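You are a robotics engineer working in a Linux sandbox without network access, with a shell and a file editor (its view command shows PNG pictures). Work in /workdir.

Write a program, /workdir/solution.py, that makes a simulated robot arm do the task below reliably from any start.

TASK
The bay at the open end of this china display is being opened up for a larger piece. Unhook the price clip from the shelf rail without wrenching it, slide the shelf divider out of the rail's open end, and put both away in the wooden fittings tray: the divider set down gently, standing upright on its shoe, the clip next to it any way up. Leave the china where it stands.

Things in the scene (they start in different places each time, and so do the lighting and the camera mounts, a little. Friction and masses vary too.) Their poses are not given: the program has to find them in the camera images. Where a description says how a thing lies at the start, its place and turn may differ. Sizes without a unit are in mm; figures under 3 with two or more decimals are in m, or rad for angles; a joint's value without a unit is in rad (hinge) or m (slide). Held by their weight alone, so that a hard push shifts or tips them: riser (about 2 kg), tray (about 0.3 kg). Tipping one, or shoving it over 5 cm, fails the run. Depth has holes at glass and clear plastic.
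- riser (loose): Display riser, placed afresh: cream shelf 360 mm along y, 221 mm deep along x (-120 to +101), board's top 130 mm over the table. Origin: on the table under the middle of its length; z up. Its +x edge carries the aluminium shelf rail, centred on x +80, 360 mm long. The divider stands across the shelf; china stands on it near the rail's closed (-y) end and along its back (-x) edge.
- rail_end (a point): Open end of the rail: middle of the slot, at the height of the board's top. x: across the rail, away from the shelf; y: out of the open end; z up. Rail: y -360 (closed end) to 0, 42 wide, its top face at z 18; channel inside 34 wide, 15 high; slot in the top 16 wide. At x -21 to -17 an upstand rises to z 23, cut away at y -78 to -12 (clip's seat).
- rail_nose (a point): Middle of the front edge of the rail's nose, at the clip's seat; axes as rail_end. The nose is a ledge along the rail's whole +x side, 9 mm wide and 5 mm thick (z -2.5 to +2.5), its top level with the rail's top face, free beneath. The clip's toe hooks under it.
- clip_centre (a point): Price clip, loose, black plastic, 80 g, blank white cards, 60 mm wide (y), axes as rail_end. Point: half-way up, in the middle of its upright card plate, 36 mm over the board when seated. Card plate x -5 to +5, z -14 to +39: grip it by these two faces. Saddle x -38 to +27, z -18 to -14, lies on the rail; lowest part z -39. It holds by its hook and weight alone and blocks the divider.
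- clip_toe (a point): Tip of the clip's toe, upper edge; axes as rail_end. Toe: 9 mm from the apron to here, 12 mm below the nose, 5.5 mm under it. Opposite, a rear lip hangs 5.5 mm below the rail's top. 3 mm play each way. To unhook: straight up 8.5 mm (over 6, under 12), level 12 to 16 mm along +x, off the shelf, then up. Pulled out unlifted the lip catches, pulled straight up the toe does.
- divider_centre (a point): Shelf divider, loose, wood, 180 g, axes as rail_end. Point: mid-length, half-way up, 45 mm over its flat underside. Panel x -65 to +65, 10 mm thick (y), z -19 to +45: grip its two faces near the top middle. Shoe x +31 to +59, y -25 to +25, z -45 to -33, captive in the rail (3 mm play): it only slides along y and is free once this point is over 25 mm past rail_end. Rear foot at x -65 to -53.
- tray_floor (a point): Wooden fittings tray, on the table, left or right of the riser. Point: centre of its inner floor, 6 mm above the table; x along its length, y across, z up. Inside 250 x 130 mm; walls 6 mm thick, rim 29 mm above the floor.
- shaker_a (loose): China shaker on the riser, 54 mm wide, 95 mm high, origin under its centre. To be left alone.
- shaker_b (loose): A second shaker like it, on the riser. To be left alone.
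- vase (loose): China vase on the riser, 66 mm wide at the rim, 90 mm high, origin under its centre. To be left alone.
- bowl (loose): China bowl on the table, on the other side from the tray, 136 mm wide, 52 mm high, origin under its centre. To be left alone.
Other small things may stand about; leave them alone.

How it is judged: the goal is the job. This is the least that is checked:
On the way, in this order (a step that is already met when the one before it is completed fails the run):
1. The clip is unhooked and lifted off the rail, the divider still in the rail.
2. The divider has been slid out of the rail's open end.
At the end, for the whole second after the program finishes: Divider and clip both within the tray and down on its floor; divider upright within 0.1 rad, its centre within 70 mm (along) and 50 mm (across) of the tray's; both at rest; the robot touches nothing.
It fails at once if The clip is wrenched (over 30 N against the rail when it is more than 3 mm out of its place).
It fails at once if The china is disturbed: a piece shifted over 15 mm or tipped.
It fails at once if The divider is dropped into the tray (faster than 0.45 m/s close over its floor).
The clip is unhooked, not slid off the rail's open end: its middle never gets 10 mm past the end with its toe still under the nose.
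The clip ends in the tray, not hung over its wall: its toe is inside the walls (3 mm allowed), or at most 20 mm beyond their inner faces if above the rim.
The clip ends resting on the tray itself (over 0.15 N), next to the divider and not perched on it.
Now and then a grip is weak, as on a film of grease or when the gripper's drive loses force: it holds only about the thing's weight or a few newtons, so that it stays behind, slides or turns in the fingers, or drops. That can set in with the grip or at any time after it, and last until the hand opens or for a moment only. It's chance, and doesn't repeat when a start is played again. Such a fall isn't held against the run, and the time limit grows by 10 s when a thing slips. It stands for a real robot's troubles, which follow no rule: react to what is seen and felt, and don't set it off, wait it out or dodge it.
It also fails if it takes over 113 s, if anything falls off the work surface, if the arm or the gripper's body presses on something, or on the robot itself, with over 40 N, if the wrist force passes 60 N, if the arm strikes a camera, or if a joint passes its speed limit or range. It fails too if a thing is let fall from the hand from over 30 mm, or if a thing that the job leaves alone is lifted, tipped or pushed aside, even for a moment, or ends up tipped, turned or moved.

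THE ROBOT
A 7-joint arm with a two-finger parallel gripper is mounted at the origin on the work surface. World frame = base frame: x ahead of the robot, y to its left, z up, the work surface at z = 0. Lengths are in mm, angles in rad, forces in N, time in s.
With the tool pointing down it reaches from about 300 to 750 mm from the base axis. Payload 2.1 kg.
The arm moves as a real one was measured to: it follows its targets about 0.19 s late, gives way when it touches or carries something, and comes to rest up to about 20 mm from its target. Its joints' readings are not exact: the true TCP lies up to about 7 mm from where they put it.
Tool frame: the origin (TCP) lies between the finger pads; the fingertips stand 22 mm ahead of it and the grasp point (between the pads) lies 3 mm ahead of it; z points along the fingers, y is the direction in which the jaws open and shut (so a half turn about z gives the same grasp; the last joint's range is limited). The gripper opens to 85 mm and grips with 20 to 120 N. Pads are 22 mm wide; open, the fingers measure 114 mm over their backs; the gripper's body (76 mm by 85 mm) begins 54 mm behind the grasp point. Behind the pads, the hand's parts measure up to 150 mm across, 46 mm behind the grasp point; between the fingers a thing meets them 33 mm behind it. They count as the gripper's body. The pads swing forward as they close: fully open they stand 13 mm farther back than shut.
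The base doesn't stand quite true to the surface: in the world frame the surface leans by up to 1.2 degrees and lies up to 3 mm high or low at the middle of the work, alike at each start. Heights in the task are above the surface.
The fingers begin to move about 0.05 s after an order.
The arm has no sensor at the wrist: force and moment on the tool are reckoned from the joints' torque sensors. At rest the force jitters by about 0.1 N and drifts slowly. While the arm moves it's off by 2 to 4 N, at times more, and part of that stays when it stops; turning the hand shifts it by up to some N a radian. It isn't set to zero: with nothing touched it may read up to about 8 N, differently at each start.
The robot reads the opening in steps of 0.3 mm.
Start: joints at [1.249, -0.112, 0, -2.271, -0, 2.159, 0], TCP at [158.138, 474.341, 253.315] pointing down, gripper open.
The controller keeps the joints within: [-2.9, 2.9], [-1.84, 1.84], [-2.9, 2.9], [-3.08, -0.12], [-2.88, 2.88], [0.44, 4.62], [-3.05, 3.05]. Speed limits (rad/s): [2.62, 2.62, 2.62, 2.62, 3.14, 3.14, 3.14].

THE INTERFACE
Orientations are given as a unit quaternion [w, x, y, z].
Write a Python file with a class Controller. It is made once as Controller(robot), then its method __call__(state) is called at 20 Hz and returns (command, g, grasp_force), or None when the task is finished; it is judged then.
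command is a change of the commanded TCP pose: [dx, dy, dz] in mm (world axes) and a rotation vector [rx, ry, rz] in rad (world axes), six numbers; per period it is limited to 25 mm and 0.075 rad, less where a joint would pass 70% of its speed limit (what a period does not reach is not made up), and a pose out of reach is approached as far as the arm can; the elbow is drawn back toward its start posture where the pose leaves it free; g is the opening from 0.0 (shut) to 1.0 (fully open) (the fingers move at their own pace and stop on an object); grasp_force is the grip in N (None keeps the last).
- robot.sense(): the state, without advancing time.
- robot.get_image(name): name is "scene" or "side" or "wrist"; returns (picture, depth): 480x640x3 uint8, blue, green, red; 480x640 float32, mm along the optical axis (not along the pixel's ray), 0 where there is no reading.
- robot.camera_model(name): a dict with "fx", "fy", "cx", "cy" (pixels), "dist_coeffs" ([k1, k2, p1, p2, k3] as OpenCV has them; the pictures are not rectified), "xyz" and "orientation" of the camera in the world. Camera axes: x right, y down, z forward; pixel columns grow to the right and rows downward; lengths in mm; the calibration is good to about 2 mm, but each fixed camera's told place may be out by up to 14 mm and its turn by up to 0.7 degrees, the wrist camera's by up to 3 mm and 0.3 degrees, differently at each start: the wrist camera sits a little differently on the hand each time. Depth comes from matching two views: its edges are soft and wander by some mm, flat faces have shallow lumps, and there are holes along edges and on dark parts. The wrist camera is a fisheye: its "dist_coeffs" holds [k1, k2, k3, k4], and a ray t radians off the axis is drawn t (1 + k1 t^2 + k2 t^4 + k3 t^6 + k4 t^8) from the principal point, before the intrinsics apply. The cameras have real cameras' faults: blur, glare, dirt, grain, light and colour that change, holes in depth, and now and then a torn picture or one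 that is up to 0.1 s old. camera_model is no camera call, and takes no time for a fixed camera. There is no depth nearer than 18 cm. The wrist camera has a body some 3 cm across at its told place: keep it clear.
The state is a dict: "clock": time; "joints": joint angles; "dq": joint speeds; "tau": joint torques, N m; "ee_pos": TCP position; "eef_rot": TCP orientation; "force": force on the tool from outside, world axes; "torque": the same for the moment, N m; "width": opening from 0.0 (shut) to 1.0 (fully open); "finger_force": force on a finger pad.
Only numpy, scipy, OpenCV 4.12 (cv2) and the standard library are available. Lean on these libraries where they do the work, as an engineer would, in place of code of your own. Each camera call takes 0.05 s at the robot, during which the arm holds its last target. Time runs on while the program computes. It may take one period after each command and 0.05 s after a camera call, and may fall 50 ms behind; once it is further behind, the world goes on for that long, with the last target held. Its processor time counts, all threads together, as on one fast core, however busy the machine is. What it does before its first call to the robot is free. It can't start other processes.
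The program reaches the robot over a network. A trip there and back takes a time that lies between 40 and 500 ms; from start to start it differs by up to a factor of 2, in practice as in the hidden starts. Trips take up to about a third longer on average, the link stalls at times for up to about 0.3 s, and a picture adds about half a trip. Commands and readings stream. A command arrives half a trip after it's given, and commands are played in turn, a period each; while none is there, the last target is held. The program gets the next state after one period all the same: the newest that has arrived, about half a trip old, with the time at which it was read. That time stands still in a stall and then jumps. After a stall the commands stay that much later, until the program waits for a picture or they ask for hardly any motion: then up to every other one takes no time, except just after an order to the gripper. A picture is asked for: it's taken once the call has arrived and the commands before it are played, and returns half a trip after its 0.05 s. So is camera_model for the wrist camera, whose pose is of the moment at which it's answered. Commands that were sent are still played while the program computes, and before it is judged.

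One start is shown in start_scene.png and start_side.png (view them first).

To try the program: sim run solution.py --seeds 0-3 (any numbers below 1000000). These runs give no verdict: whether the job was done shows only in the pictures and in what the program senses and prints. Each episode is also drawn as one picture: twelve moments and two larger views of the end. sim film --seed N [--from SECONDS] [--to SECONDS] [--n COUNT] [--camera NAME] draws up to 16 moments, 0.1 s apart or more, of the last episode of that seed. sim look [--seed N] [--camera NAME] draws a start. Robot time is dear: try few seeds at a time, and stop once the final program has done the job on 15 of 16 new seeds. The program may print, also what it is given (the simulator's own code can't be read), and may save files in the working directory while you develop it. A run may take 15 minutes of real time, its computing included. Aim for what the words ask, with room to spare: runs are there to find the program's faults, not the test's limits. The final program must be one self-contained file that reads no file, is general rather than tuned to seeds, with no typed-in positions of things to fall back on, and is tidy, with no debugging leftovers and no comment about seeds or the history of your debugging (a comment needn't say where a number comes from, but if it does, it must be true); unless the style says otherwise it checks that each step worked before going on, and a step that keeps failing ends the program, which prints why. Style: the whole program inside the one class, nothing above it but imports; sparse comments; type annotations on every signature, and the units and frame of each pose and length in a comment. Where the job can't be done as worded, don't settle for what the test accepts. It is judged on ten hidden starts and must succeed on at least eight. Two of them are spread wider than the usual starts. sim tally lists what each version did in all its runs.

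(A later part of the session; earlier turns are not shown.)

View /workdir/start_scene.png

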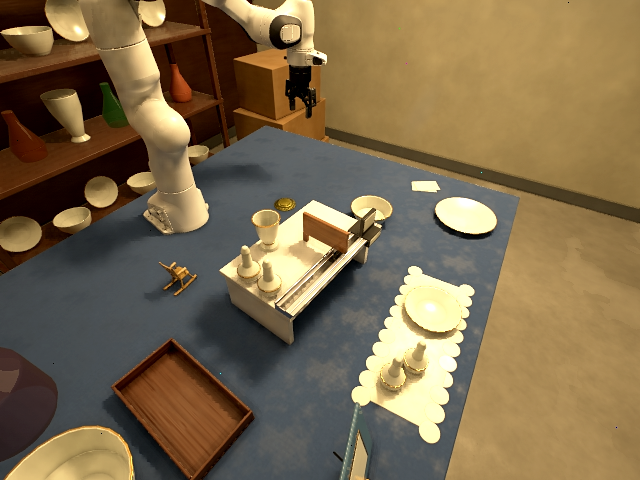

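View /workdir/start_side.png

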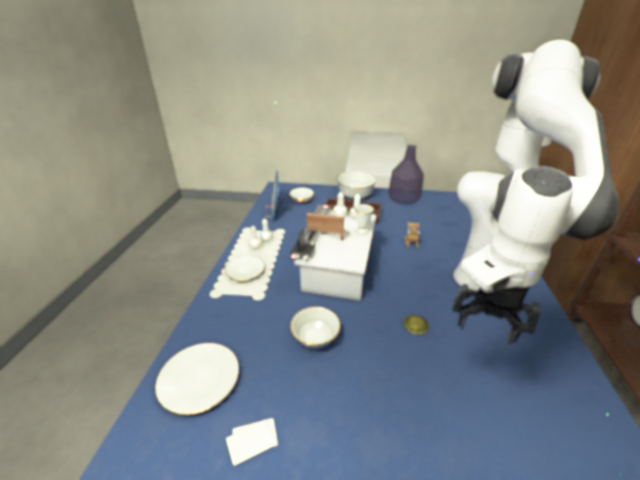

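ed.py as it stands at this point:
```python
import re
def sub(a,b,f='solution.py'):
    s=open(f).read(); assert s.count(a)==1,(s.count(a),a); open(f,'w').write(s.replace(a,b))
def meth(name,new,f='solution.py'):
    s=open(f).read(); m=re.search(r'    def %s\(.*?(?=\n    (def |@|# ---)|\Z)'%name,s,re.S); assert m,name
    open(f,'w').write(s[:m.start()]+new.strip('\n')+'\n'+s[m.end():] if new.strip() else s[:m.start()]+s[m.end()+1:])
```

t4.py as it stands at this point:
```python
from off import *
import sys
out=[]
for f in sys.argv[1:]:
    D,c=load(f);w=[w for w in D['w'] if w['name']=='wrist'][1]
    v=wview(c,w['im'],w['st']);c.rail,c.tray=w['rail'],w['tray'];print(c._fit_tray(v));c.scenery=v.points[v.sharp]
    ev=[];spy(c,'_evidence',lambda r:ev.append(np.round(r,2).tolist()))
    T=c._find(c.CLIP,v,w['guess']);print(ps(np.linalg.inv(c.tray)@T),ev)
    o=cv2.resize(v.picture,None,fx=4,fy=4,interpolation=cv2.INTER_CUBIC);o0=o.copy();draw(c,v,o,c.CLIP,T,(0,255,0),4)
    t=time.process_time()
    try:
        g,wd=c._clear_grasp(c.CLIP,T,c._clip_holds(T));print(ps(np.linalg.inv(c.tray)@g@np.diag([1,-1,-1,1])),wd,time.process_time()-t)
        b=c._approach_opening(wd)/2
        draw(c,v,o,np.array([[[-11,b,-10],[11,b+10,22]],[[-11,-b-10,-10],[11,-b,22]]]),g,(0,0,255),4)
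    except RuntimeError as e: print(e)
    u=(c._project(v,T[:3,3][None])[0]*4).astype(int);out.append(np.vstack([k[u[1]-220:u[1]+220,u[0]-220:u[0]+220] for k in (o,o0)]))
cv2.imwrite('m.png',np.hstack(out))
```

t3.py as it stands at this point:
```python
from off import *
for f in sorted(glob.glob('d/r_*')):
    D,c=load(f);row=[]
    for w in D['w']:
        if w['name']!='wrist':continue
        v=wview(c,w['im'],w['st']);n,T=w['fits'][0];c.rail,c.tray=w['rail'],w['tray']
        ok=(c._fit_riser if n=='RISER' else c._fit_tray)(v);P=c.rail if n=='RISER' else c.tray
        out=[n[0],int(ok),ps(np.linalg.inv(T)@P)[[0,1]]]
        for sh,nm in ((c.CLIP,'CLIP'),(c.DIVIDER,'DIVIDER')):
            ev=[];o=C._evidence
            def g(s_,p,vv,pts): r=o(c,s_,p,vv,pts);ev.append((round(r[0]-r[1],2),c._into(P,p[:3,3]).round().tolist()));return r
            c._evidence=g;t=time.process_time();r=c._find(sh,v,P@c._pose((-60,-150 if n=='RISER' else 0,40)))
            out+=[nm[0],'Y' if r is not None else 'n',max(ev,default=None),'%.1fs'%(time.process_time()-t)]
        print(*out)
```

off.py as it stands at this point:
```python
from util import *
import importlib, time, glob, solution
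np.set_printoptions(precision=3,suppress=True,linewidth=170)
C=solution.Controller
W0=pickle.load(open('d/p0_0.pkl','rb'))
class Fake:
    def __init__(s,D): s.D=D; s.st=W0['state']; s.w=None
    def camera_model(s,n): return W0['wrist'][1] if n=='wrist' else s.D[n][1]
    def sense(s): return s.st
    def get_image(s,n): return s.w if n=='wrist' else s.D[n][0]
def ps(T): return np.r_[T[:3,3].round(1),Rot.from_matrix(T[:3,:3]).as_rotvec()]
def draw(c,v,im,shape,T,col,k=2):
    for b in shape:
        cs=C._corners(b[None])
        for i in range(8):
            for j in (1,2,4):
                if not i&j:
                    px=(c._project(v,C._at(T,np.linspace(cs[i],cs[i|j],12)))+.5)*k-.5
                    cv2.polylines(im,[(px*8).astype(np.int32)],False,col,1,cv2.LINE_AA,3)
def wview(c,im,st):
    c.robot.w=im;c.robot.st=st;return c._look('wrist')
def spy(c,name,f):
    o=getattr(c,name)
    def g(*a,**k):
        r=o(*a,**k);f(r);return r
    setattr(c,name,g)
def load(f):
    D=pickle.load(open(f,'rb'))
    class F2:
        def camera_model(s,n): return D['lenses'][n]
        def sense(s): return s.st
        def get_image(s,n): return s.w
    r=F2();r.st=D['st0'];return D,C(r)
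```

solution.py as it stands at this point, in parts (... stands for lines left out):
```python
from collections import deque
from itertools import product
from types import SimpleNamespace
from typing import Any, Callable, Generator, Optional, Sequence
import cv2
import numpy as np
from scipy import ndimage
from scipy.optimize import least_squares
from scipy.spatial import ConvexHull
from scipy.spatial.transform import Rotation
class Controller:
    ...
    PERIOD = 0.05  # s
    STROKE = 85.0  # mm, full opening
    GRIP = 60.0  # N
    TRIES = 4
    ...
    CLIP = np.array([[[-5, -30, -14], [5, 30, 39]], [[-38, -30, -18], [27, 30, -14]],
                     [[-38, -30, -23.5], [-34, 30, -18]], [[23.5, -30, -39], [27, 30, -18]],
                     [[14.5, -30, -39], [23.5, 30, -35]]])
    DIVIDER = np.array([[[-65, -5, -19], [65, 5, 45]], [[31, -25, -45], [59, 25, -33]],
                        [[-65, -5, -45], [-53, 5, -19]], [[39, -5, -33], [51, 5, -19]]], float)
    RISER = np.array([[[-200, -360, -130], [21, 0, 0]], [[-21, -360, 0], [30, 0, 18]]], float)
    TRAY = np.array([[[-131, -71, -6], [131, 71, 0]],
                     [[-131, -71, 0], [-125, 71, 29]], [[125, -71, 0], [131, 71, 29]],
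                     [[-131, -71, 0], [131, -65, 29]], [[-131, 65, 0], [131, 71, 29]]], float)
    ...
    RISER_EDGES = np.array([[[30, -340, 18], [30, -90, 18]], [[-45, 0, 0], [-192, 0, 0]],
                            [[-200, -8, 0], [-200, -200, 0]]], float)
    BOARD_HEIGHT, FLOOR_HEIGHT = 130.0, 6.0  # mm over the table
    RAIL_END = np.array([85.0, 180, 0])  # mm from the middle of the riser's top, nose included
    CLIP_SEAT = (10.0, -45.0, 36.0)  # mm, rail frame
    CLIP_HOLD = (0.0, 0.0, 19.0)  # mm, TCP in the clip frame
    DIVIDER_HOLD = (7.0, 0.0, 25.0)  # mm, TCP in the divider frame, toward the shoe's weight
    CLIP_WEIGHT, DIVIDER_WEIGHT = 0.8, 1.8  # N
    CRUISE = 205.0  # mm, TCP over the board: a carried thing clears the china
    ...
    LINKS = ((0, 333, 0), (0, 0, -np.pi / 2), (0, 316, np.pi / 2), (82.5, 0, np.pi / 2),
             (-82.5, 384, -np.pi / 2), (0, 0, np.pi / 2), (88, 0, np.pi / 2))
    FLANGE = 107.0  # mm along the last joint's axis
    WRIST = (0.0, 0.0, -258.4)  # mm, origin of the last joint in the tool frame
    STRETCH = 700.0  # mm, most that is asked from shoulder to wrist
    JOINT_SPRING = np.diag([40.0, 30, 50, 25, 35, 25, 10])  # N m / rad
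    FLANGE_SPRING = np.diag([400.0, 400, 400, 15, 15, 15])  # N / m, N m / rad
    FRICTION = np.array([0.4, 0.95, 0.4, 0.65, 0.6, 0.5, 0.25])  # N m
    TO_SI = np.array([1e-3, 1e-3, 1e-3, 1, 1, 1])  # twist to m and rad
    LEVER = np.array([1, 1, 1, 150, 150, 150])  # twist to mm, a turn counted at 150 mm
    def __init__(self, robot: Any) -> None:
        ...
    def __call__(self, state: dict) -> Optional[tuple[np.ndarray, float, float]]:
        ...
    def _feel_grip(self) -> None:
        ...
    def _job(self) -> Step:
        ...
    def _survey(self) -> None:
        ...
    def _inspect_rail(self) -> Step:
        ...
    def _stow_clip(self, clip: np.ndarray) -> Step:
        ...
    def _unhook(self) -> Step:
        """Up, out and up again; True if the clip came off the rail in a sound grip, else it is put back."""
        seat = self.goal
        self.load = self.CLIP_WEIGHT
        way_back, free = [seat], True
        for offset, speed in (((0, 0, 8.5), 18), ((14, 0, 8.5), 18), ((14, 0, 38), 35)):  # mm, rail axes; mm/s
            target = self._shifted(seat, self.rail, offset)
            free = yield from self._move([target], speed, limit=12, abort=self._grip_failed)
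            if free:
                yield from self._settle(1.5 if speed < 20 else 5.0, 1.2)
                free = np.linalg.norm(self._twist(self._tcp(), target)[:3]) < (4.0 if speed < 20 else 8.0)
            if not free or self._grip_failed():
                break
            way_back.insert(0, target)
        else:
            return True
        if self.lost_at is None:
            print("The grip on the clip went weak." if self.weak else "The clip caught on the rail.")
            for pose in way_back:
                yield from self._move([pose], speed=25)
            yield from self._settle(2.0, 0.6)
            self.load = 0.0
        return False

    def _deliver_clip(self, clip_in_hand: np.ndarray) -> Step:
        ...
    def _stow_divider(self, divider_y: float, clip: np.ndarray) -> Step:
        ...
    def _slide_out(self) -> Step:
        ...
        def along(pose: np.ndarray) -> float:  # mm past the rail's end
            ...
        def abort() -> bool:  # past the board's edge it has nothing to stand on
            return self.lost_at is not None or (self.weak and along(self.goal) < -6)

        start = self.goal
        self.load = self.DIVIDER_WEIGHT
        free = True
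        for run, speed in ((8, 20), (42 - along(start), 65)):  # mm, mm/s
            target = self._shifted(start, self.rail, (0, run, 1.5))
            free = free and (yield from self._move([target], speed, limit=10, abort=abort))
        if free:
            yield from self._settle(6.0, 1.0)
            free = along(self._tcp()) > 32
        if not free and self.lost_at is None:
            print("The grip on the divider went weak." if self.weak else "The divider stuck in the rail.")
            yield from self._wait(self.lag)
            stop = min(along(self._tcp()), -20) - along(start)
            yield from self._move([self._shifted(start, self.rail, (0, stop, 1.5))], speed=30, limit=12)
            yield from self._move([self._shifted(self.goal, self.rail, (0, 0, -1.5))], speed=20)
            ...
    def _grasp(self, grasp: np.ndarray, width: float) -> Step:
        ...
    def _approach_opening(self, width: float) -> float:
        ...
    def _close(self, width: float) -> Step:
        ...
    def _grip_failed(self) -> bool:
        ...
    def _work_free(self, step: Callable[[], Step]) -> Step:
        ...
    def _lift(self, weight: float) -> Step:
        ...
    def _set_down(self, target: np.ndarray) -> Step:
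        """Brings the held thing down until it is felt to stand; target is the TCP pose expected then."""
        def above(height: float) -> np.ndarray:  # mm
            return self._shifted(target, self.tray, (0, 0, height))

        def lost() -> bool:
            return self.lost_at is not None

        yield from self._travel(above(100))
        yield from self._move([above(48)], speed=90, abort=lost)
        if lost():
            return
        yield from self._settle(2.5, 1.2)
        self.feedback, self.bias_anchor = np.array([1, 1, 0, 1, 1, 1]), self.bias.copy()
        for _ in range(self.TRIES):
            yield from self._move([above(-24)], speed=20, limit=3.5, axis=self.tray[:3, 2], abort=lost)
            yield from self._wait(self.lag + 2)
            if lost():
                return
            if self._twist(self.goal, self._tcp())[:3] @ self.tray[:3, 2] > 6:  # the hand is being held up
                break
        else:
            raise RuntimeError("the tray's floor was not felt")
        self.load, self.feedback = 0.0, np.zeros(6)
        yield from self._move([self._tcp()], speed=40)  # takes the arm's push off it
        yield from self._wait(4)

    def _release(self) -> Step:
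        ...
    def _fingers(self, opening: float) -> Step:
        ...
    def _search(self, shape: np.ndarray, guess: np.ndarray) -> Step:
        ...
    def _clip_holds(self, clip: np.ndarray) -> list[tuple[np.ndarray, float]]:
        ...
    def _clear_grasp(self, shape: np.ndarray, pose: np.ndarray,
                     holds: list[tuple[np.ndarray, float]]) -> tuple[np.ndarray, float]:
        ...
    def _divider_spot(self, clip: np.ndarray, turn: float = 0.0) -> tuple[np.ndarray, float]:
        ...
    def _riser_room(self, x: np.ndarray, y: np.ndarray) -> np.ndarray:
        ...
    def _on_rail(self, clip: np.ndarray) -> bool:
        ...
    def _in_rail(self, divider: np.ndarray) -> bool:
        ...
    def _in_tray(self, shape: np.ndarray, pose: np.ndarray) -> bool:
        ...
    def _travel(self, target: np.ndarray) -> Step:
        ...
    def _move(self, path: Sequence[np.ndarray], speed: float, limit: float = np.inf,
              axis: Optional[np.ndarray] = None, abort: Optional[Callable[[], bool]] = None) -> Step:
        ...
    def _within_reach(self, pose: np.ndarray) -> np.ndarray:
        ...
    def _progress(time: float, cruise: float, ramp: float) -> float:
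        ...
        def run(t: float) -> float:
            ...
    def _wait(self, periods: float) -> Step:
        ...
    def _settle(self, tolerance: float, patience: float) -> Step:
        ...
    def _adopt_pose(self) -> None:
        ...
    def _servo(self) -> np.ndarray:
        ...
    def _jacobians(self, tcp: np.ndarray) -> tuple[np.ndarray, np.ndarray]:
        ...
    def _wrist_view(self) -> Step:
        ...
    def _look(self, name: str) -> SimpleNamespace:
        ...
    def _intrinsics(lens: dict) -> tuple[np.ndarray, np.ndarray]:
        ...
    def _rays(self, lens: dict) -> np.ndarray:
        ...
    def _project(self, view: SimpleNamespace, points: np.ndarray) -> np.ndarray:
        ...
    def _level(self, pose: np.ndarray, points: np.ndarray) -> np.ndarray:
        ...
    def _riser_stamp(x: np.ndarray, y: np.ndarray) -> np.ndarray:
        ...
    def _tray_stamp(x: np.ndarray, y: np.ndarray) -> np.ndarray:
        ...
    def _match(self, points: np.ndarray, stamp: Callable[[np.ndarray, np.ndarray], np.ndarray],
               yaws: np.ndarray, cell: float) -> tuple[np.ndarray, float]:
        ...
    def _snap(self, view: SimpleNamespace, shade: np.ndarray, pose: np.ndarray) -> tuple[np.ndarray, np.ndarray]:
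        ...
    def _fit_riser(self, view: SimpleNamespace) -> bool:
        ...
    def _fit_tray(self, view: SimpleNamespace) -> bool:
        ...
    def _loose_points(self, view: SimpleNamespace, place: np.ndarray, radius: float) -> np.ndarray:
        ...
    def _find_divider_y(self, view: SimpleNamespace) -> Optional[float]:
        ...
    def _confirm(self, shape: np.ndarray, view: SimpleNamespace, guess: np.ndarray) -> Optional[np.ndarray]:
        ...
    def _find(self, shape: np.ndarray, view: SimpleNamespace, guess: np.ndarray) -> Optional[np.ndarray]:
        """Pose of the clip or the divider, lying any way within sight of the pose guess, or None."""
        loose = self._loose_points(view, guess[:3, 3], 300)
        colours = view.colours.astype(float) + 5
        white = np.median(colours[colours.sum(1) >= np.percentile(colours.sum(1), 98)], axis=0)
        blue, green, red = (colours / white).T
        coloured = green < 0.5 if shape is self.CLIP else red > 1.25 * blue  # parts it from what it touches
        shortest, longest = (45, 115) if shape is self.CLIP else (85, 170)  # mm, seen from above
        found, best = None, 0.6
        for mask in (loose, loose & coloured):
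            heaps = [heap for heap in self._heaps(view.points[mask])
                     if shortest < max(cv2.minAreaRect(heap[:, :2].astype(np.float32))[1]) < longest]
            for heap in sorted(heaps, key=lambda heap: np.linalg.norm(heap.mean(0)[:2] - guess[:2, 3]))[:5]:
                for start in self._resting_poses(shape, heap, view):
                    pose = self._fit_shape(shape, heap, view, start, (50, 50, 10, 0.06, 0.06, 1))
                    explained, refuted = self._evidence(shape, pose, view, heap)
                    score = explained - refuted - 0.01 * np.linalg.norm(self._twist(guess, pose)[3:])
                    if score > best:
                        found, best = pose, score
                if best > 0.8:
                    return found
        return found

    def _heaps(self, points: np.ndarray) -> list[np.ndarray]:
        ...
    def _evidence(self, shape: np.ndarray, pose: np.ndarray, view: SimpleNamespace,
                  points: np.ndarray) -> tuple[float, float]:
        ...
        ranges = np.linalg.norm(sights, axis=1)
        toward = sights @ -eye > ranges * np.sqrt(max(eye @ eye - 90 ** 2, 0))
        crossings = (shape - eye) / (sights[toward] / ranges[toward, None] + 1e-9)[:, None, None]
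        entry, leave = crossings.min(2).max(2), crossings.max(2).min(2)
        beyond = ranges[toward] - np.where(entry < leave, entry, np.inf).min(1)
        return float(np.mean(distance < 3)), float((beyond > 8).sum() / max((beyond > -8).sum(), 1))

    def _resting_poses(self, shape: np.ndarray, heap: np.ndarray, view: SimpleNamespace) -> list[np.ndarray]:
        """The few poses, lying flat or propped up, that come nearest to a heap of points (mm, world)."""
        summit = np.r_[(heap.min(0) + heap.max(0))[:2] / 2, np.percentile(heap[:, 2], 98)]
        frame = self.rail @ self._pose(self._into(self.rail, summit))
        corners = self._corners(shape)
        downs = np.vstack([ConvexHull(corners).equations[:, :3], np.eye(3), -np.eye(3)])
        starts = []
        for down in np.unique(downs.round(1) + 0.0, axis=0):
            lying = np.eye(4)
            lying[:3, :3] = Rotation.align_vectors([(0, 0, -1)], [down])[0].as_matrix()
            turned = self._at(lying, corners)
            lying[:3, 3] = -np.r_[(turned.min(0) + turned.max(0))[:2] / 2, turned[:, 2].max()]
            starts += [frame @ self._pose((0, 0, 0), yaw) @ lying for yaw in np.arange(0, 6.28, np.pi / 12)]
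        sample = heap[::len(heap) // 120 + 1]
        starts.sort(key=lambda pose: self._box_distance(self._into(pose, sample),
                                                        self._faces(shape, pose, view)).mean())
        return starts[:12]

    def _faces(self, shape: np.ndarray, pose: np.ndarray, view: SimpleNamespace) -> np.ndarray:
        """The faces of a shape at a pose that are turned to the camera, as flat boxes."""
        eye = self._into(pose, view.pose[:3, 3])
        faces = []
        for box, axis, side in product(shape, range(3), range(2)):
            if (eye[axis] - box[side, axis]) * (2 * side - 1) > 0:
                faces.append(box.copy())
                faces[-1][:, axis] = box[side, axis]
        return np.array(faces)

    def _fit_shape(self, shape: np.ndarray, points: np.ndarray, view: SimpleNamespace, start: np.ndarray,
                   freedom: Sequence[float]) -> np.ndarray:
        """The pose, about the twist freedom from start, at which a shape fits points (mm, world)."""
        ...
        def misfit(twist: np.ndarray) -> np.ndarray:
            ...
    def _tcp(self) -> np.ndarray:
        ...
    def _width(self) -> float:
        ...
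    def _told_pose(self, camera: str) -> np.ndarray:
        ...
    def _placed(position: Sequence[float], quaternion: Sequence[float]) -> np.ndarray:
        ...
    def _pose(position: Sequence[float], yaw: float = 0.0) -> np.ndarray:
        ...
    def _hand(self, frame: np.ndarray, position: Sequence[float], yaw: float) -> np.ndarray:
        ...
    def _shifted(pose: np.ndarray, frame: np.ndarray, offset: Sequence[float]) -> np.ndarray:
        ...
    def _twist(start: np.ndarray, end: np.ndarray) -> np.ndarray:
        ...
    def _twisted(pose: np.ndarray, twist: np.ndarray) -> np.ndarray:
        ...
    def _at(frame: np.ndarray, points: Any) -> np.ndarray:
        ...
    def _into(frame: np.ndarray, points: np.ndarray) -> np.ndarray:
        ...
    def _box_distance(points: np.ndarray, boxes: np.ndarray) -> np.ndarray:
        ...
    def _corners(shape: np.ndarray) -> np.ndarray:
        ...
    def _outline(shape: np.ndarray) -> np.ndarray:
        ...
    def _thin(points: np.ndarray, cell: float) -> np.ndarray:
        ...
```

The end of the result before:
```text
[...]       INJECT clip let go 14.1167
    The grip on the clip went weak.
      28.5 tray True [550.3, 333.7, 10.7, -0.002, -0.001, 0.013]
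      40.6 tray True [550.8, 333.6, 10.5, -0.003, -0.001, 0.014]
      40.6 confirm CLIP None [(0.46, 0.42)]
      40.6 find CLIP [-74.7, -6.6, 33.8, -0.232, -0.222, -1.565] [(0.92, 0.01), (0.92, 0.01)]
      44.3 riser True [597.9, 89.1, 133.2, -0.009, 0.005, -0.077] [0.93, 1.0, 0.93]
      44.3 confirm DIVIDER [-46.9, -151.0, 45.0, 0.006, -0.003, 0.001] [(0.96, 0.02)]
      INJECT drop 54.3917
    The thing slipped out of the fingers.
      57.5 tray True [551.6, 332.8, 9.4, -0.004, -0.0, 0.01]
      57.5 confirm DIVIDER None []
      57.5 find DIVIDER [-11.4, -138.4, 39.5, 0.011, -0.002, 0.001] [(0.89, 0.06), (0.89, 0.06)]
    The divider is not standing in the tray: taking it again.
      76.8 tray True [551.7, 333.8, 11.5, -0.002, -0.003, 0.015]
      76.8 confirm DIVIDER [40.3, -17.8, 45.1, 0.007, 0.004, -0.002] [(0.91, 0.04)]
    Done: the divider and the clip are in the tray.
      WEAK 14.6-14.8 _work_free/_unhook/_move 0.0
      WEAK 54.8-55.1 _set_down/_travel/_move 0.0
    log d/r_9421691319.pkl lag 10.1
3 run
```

```bash
cd /workdir; cat > e7.py <<'E'
from ed import *
meth('_resting_poses','''
    def _resting_poses(self, shape: np.ndarray, heap: np.ndarray, view: SimpleNamespace) -> list[np.ndarray]:
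        """The few poses, lying flat or propped up, that come nearest to a heap of points (mm, world)."""
        support = self._support((heap.min(0) + heap.max(0)) / 2)
        corners = self._corners(shape)
        downs = np.vstack([ConvexHull(corners).equations[:, :3], np.eye(3), -np.eye(3)])
        starts = []
        for down in downs[np.unique(downs.round(1) + 0.0, axis=0, return_index=True)[1]]:
            lying = np.eye(4)
            lying[:3, :3] = Rotation.align_vectors([(0, 0, -1)], [down])[0].as_matrix()
            turned = self._at(lying, corners)
            lying[:3, 3] = -np.r_[(turned.min(0) + turned.max(0))[:2] / 2, turned[:, 2].min()]
            starts += [support @ self._pose((0, 0, 0), yaw) @ lying for yaw in np.arange(0, 6.28, np.pi / 12)]
        sample = heap[::len(heap) // 120 + 1]
        starts.sort(key=lambda pose: self._box_distance(self._into(pose, sample),
                                                        self._faces(shape, pose, view)).mean())
        return starts[:12]

    def _support(self, point: np.ndarray) -> np.ndarray:
        """Level pose on the board, the tray's floor or the table, under a point (mm, world)."""
        on_rail, on_tray = self._into(self.rail, point), self._into(self.tray, point)
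        if on_rail[2] > 0:
            return self.rail @ self._pose((*on_rail[:2], 0))
        inside = np.all(np.abs(on_tray[:2]) < (125, 65))
        return self.tray @ self._pose((*on_tray[:2], 0 if inside else -self.FLOOR_HEIGHT))
''')
sub("(50, 50, 10, 0.06, 0.06, 1))","(50, 50, 2, 0.04, 0.04, 1))")
sub("""                    if score > best:
""","""                    sunk = self._into(self._support(heap.mean(0)), self._at(pose, self._corners(shape)))[:, 2].min()
                    if score > best and sunk > -12:  # mm
""")
sub("""            for pose in way_back:
                yield from self._move([pose], speed=25)
            yield from self._settle(2.0, 0.6)
            self.load = 0.0
""","""            for pose in way_back:
                if not (yield from self._move([pose], speed=20, limit=7)):
                    self.weak = False  # it has shifted in the fingers: gripping again blindly will not do
                    break
            yield from self._unload()
""")
sub("""        self.load, self.feedback = 0.0, np.zeros(6)
        yield from self._move([self._tcp()], speed=40)  # takes the arm's push off it
        yield from self._wait(4)
""","""        yield from self._unload()

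    def _unload(self) -> Step:
        \"\"\"Takes the arm's push off a thing that has been brought to stand.\"\"\"
        self.load, self.feedback = 0.0, np.zeros(6)
        yield from self._move([self._tcp()], speed=40)
        yield from self._wait(4)
""")
sub("""                    break
            yield from self._unload()
""","""                    break
            yield from self._wait(self.lag)
            yield from self._unload()
""")
E
python3 e7.py; OMP_NUM_THREADS=1 python3 t4.py d/r_9058783252.pkl d/r_8986600324.pkl d/r_8975886190.pkl | cut -c1-200;  OMP_NUM_THREADS=1 OPENBLAS_NUM_THREADS=1 python3 t3.py | cut -c1-110 | grep -E " Y |\(0\.[5-9]" | awk '{$3="";$4="";print}'
cat > t5.py <<'E'
from off import *
hand=np.array([[[-12,-33,-40],[12,33,22]],[[-20,-72,-100],[20,72,-38]],[[-39,-43,-150],[39,43,-50]],[[-92,-28,-140],[0,12,-103]],[[-55,-55,-300],[55,55,-145]]])
for f in sorted(glob.glob('d/r_*')):
    D,c=load(f);P=[]
    for w in D['w']:
        if w['name']!='wrist':continue
        v=wview(c,w['im'],w['st']);P.append(v.points[v.sharp])
    rail,tray=w['rail'],w['tray'];P=C._thin(np.vstack(P),6);P=P[(P[:,2]>45)&(P[:,2]<400)&(P[:,0]>200)]
    r,t=C._into(rail,P),C._into(tray,P)
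    P=P[(C._box_distance(t[:,:2],C.TRAY[:1,:,:2])>5)&~((r[:,0]>-118)&(r[:,0]<50)&(r[:,1]>-240)&(r[:,1]<5)&(r[:,2]>4))]
    best=min((C._box_distance(C._into(C._placed(l['st']['ee_pos'],l['st']['eef_rot']),P),hand).min().round(),l['ph']) for l in D['log'][::6])
    print(f,tray[:2,3].round(),best)
E
python3 t5.py
```

```text
True
[ 122.9   -156.1     12.4     -2.187    0.832    1.444] [[0.5, 0.42], [0.61, 0.31], [0.86, 0.13], [0.78, 0.23], [0.74, 0.47], [0.76, 0.25], [0.77, 0.39], [0.88, 0.1], [0.52, 0.59], [0.46, 0.6], [0.78,
[ 137.5   -169.      20.4      0.091    0.239   -0.722] 60.0 0.1270972119999998
True
[ 86.2   -69.     34.4    -1.108  -1.256  -1.117] [[0.94, 0.01], [0.94, 0.01], [0.94, 0.01], [0.94, 0.01], [0.94, 0.03], [0.94, 0.01], [0.93, 0.03], [0.88, 0.11], [0.94, 0.01], [0.87, 0.11], [0.94, 0.
[ 87.    -74.9    58.3     0.     -0.     -1.443] 60.0 0.13356727800000012
True
[  -6.    -116.3     27.9     -0.08    -0.284   -0.639] [[0.93, 0.04], [0.93, 0.04], [0.93, 0.04], [0.93, 0.04], [0.6, 0.28], [0.61, 0.29], [0.54, 0.36], [0.8, 0.12], [0.93, 0.04], [0.61, 0.29], [0.6,
[ -10.5   -113.3     46.1     -0.      -0.       0.926] 10.0 0.1810800780000008
R 1   C Y (0.99, [9.0, -43.0, 36.0]) 0.7s D Y (0.88, [-45.0, -222.0, 43.0]) 0.7s
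T 1   -0.1] C Y (0.89, [-77.0, -1.0, 33.0]) 0.4s D n (0.24, [-46.0, 128.0, 156.0]) 1.0s
R 1   C n (0.47, [-168.0, -259.0, 36.0]) 3.5s D Y (0.89, [-42.0, -221.0, 45.0]) 0.4s
T 1   -0.3] C Y (0.88, [-77.0, -1.0, 34.0]) 0.8s D Y (0.88, [37.0, 13.0, 45.0]) 0.4s
R 1   -0.3] C Y (0.96, [10.0, -45.0, 36.0]) 0.9s D Y (0.91, [-46.0, -150.0, 41.0]) 0.5s
T 1   C Y (0.9, [-73.0, 1.0, 34.0]) 0.8s D n (-0.47, [140.0, 192.0, 46.0]) 1.0s
R 1   C n (0.47, [-146.0, -324.0, 45.0]) 3.0s D Y (0.92, [-46.0, -150.0, 45.0]) 0.6s
T 1   ] C Y (0.89, [-73.0, 1.0, 34.0]) 0.5s D Y (0.89, [46.0, -19.0, 45.0]) 0.4s
R 1   ] C Y (0.97, [10.0, -44.0, 36.0]) 0.5s D Y (0.95, [-46.0, -216.0, 44.0]) 1.4s
T 1   C Y (0.9, [-76.0, 6.0, 34.0]) 0.9s D n (0.44, [166.0, 153.0, 1.0]) 0.5s
R 1   C n (0.38, [-126.0, 92.0, -103.0]) 4.1s D Y (0.93, [-44.0, -216.0, 45.0]) 0.8s
T 1   -0.5] C Y (0.89, [-75.0, 7.0, 34.0]) 0.8s D Y (0.89, [40.0, -11.0, 45.0]) 0.7s
R 1   C Y (0.98, [10.0, -44.0, 36.0]) 1.5s D Y (0.91, [-46.0, -184.0, 43.0]) 0.7s
T 1   C Y (0.91, [-76.0, 4.0, 34.0]) 0.8s D n (0.27, [129.0, -221.0, 5.0]) 1.3s
R 1   -0.] C n (0.25, [157.0, -20.0, -101.0]) 2.1s D Y (0.92, [-46.0, -184.0, 45.0]) 0.5s
T 1   -0.6] C Y (0.9, [-76.0, 4.0, 34.0]) 0.7s D Y (0.93, [39.0, -14.0, 45.0]) 0.5s
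R 1   -0. ] C Y (0.98, [9.0, -44.0, 36.0]) 1.5s D Y (0.91, [-44.0, -175.0, 43.0]) 0.9s
T 1   C Y (0.9, [-77.0, 2.0, 34.0]) 0.5s D n (0.43, [147.0, -195.0, 14.0]) 1.6s
R 1   C n (0.03, [-91.0, -331.0, 39.0]) 1.6s D Y (0.91, [-47.0, -175.0, 45.0]) 0.5s
T 1   -0.4] C Y (0.86, [-78.0, 2.0, 33.0]) 0.6s D Y (0.89, [39.0, -21.0, 45.0]) 0.5s
R 1   C Y (0.98, [9.0, -43.0, 36.0]) 0.5s D Y (0.86, [-47.0, -215.0, 43.0]) 0.5s
T 1   ] C Y (0.92, [-75.0, 0.0, 34.0]) 0.6s D n None 0.0s
R 1   C n (0.13, [-78.0, -325.0, 45.0]) 1.3s D Y (0.9, [-44.0, -214.0, 45.0]) 0.5s
T 1   C Y (0.91, [-74.0, 0.0, 33.0]) 0.7s D Y (0.86, [44.0, 20.0, 45.0]) 0.5s
R 1   C Y (0.95, [9.0, -46.0, 36.0]) 1.6s D Y (0.87, [-47.0, -153.0, 42.0]) 0.9s
T 1   C Y (0.92, [-68.0, -9.0, 34.0]) 0.6s D n None 0.0s
R 1   C n (0.17, [-74.0, -329.0, 46.0]) 2.0s D Y (0.87, [-40.0, -153.0, 45.0]) 0.4s
T 1   C Y (0.9, [-69.0, -9.0, 34.0]) 0.9s D Y (0.86, [43.0, 6.0, 45.0]) 0.5s
R 1   C Y (0.97, [10.0, -44.0, 36.0]) 0.4s D Y (0.92, [-45.0, -190.0, 44.0]) 0.6s
T 1   C Y (0.91, [-75.0, -11.0, 34.0]) 0.5s D n None 0.0s
R 1   C n (0.46, [-269.0, 68.0, -105.0]) 2.7s D Y (0.88, [-44.0, -190.0, 45.0]) 0.5s
T 1   -0.2] C Y (0.88, [-75.0, -10.0, 34.0]) 0.5s D Y (0.86, [39.0, 15.0, 45.0]) 0.4s
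R 1   C Y (0.96, [10.0, -43.0, 36.0]) 1.2s D Y (0.85, [-46.0, -192.0, 39.0]) 0.5s
T 1   -0.3] C Y (0.92, [-77.0, -5.0, 34.0]) 0.5s D n (-0.07, [-49.0, -124.0, 39.0]) 0.5s
R 1   C n (0.24, [-116.0, -330.0, 45.0]) 3.0s D Y (0.91, [-43.0, -192.0, 45.0]) 0.5s
T 1   -0.6] C Y (0.85, [-76.0, 1.0, 32.0]) 0.5s D Y (0.88, [35.0, 17.0, 45.0]) 0.4s
R 1   C Y (0.98, [9.0, -43.0, 36.0]) 1.1s D Y (0.88, [-45.0, -188.0, 40.0]) 0.5s
T 1   C Y (0.91, [-77.0, -1.0, 33.0]) 0.5s D n (0.04, [121.0, -248.0, 1.0]) 1.0s
R 1   C n (-0.31, [-167.0, -243.0, 51.0]) 0.7s D Y (0.93, [-45.0, -188.0, 45.0]) 0.6s
T 1   C Y (0.89, [-77.0, -1.0, 34.0]) 0.5s D Y (0.92, [40.0, -22.0, 45.0]) 0.5s
R 1   C Y (0.98, [9.0, -43.0, 36.0]) 1.6s D Y (0.89, [-46.0, -151.0, 44.0]) 0.9s
R 0   C Y (0.92, [-61.0, 126.0, -95.0]) 2.3s D Y (0.89, [-44.0, -148.0, 45.0]) 0.7s
R 1   C Y (0.98, [10.0, -46.0, 36.0]) 1.5s D Y (0.9, [-44.0, -161.0, 43.0]) 0.5s
T 1   C Y (0.93, [87.0, -69.0, 34.0]) 0.5s D n (0.08, [-19.0, 191.0, 144.0]) 0.5s
R 1   C Y (0.96, [10.0, -44.0, 36.0]) 1.0s D Y (0.88, [-46.0, -178.0, 38.0]) 0.4s
T 1   C Y (0.78, [123.0, -156.0, 12.0]) 1.3s D n None 0.0s
T 1   C Y (0.91, [-57.0, 4.0, 20.0]) 0.5s D n (-0.03, [-93.0, 20.0, 14.0]) 0.5s
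R 1   C n (0.42, [-137.0, -326.0, 47.0]) 2.8s D Y (0.93, [-43.0, -178.0, 45.0]) 0.5s
T 1   C Y (0.89, [-58.0, 4.0, 20.0]) 0.5s D Y (0.85, [51.0, -24.0, 45.0]) 0.9s
R 1   C Y (0.96, [10.0, -43.0, 36.0]) 0.9s D Y (0.91, [-45.0, -178.0, 45.0]) 0.4s
T 1   C Y (0.92, [-71.0, -6.0, 34.0]) 0.5s D n None 0.0s
R 1   C Y (0.67, [-151.0, 135.0, -86.0]) 3.1s D Y (0.93, [-43.0, -178.0, 45.0]) 0.5s
T 1   C Y (0.9, [-70.0, -8.0, 34.0]) 0.6s D Y (0.93, [43.0, -134.0, 10.0]) 0.4s
R 1   C Y (0.97, [10.0, -45.0, 36.0]) 0.9s D Y (0.96, [-45.0, -161.0, 44.0]) 2.1s
T 1   -0.] C Y (0.91, [-76.0, 2.0, 34.0]) 0.8s D n (0.13, [-6.0, 194.0, 196.0]) 0.7s
R 1   -0.] C n (0.29, [-115.0, -331.0, 45.0]) 3.5s D Y (0.94, [-45.0, -159.0, 45.0]) 0.4s
T 1   C Y (0.91, [-96.0, 0.0, 34.0]) 0.6s D Y (0.9, [20.0, 7.0, 16.0]) 0.4s
R 1   C Y (0.98, [10.0, -43.0, 36.0]) 1.4s D Y (0.89, [-46.0, -151.0, 42.0]) 0.5s
T 1   C n (0.55, [191.0, 152.0, 21.0]) 0.9s D n None 0.0s
T 1   C Y (0.9, [-75.0, -7.0, 34.0]) 0.4s D n (0.42, [184.0, 127.0, 6.0]) 0.5s
R 1   -0.] C n (0.22, [-118.0, -331.0, 47.0]) 2.0s D Y (0.93, [-45.0, -151.0, 45.0]) 0.4s
T 1   C Y (0.86, [-75.0, -6.0, 34.0]) 0.4s D Y (0.84, [-11.0, -138.0, 40.0]) 0.4s
T 1   C Y (0.92, [-74.0, -7.0, 34.0]) 0.5s D Y (0.88, [41.0, -18.0, 45.0]) 0.4s
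d/r_8050411544.pkl [ 542. -291.] (np.float64(29.0), '_grasp/_fingers')
d/r_8223575414.pkl [496. 414.] (np.float64(31.0), '_grasp/_fingers')
d/r_8225209102.pkl [599. 316.] (np.float64(18.0), '_set_down/_move')
d/r_8228219037.pkl [ 577. -340.] (np.float64(33.0), '_grasp/_fingers')
d/r_8241727444.pkl [ 556. -322.] (np.float64(33.0), '_grasp/_fingers')
d/r_8340601946.pkl [470. 427.] (np.float64(24.0), '_travel/_move')
d/r_8628650242.pkl [417. 318.] (np.float64(33.0), '_grasp/_close/_fingers')
d/r_8634481614.pkl [387. 411.] (np.float64(33.0), '_grasp/_close/_fingers')
d/r_8635302908.pkl [ 459. -429.] (np.float64(33.0), '_grasp/_close/_fingers')
d/r_8647993189.pkl [ 607. -291.] (np.float64(31.0), '_grasp/_settle')
d/r_8975886190.pkl [538. 330.] (np.float64(33.0), '_grasp/_close/_fingers')
d/r_8986600324.pkl [ 477. -354.] (np.float64(34.0), '_grasp/_close/_fingers')
d/r_9058783252.pkl [484. 442.] (np.float64(2.0), '_deliver_clip/_travel/_move')
d/r_9397234824.pkl [486. 435.] (np.float64(21.0), '_work_free/_close/_fingers')
d/r_9410579602.pkl [ 479. -362.] (np.float64(24.0), '_work_free/_close/_fingers')
d/r_9421691319.pkl [552. 333.] (np.float64(0.0), '_grasp/_close/_fingers')
```

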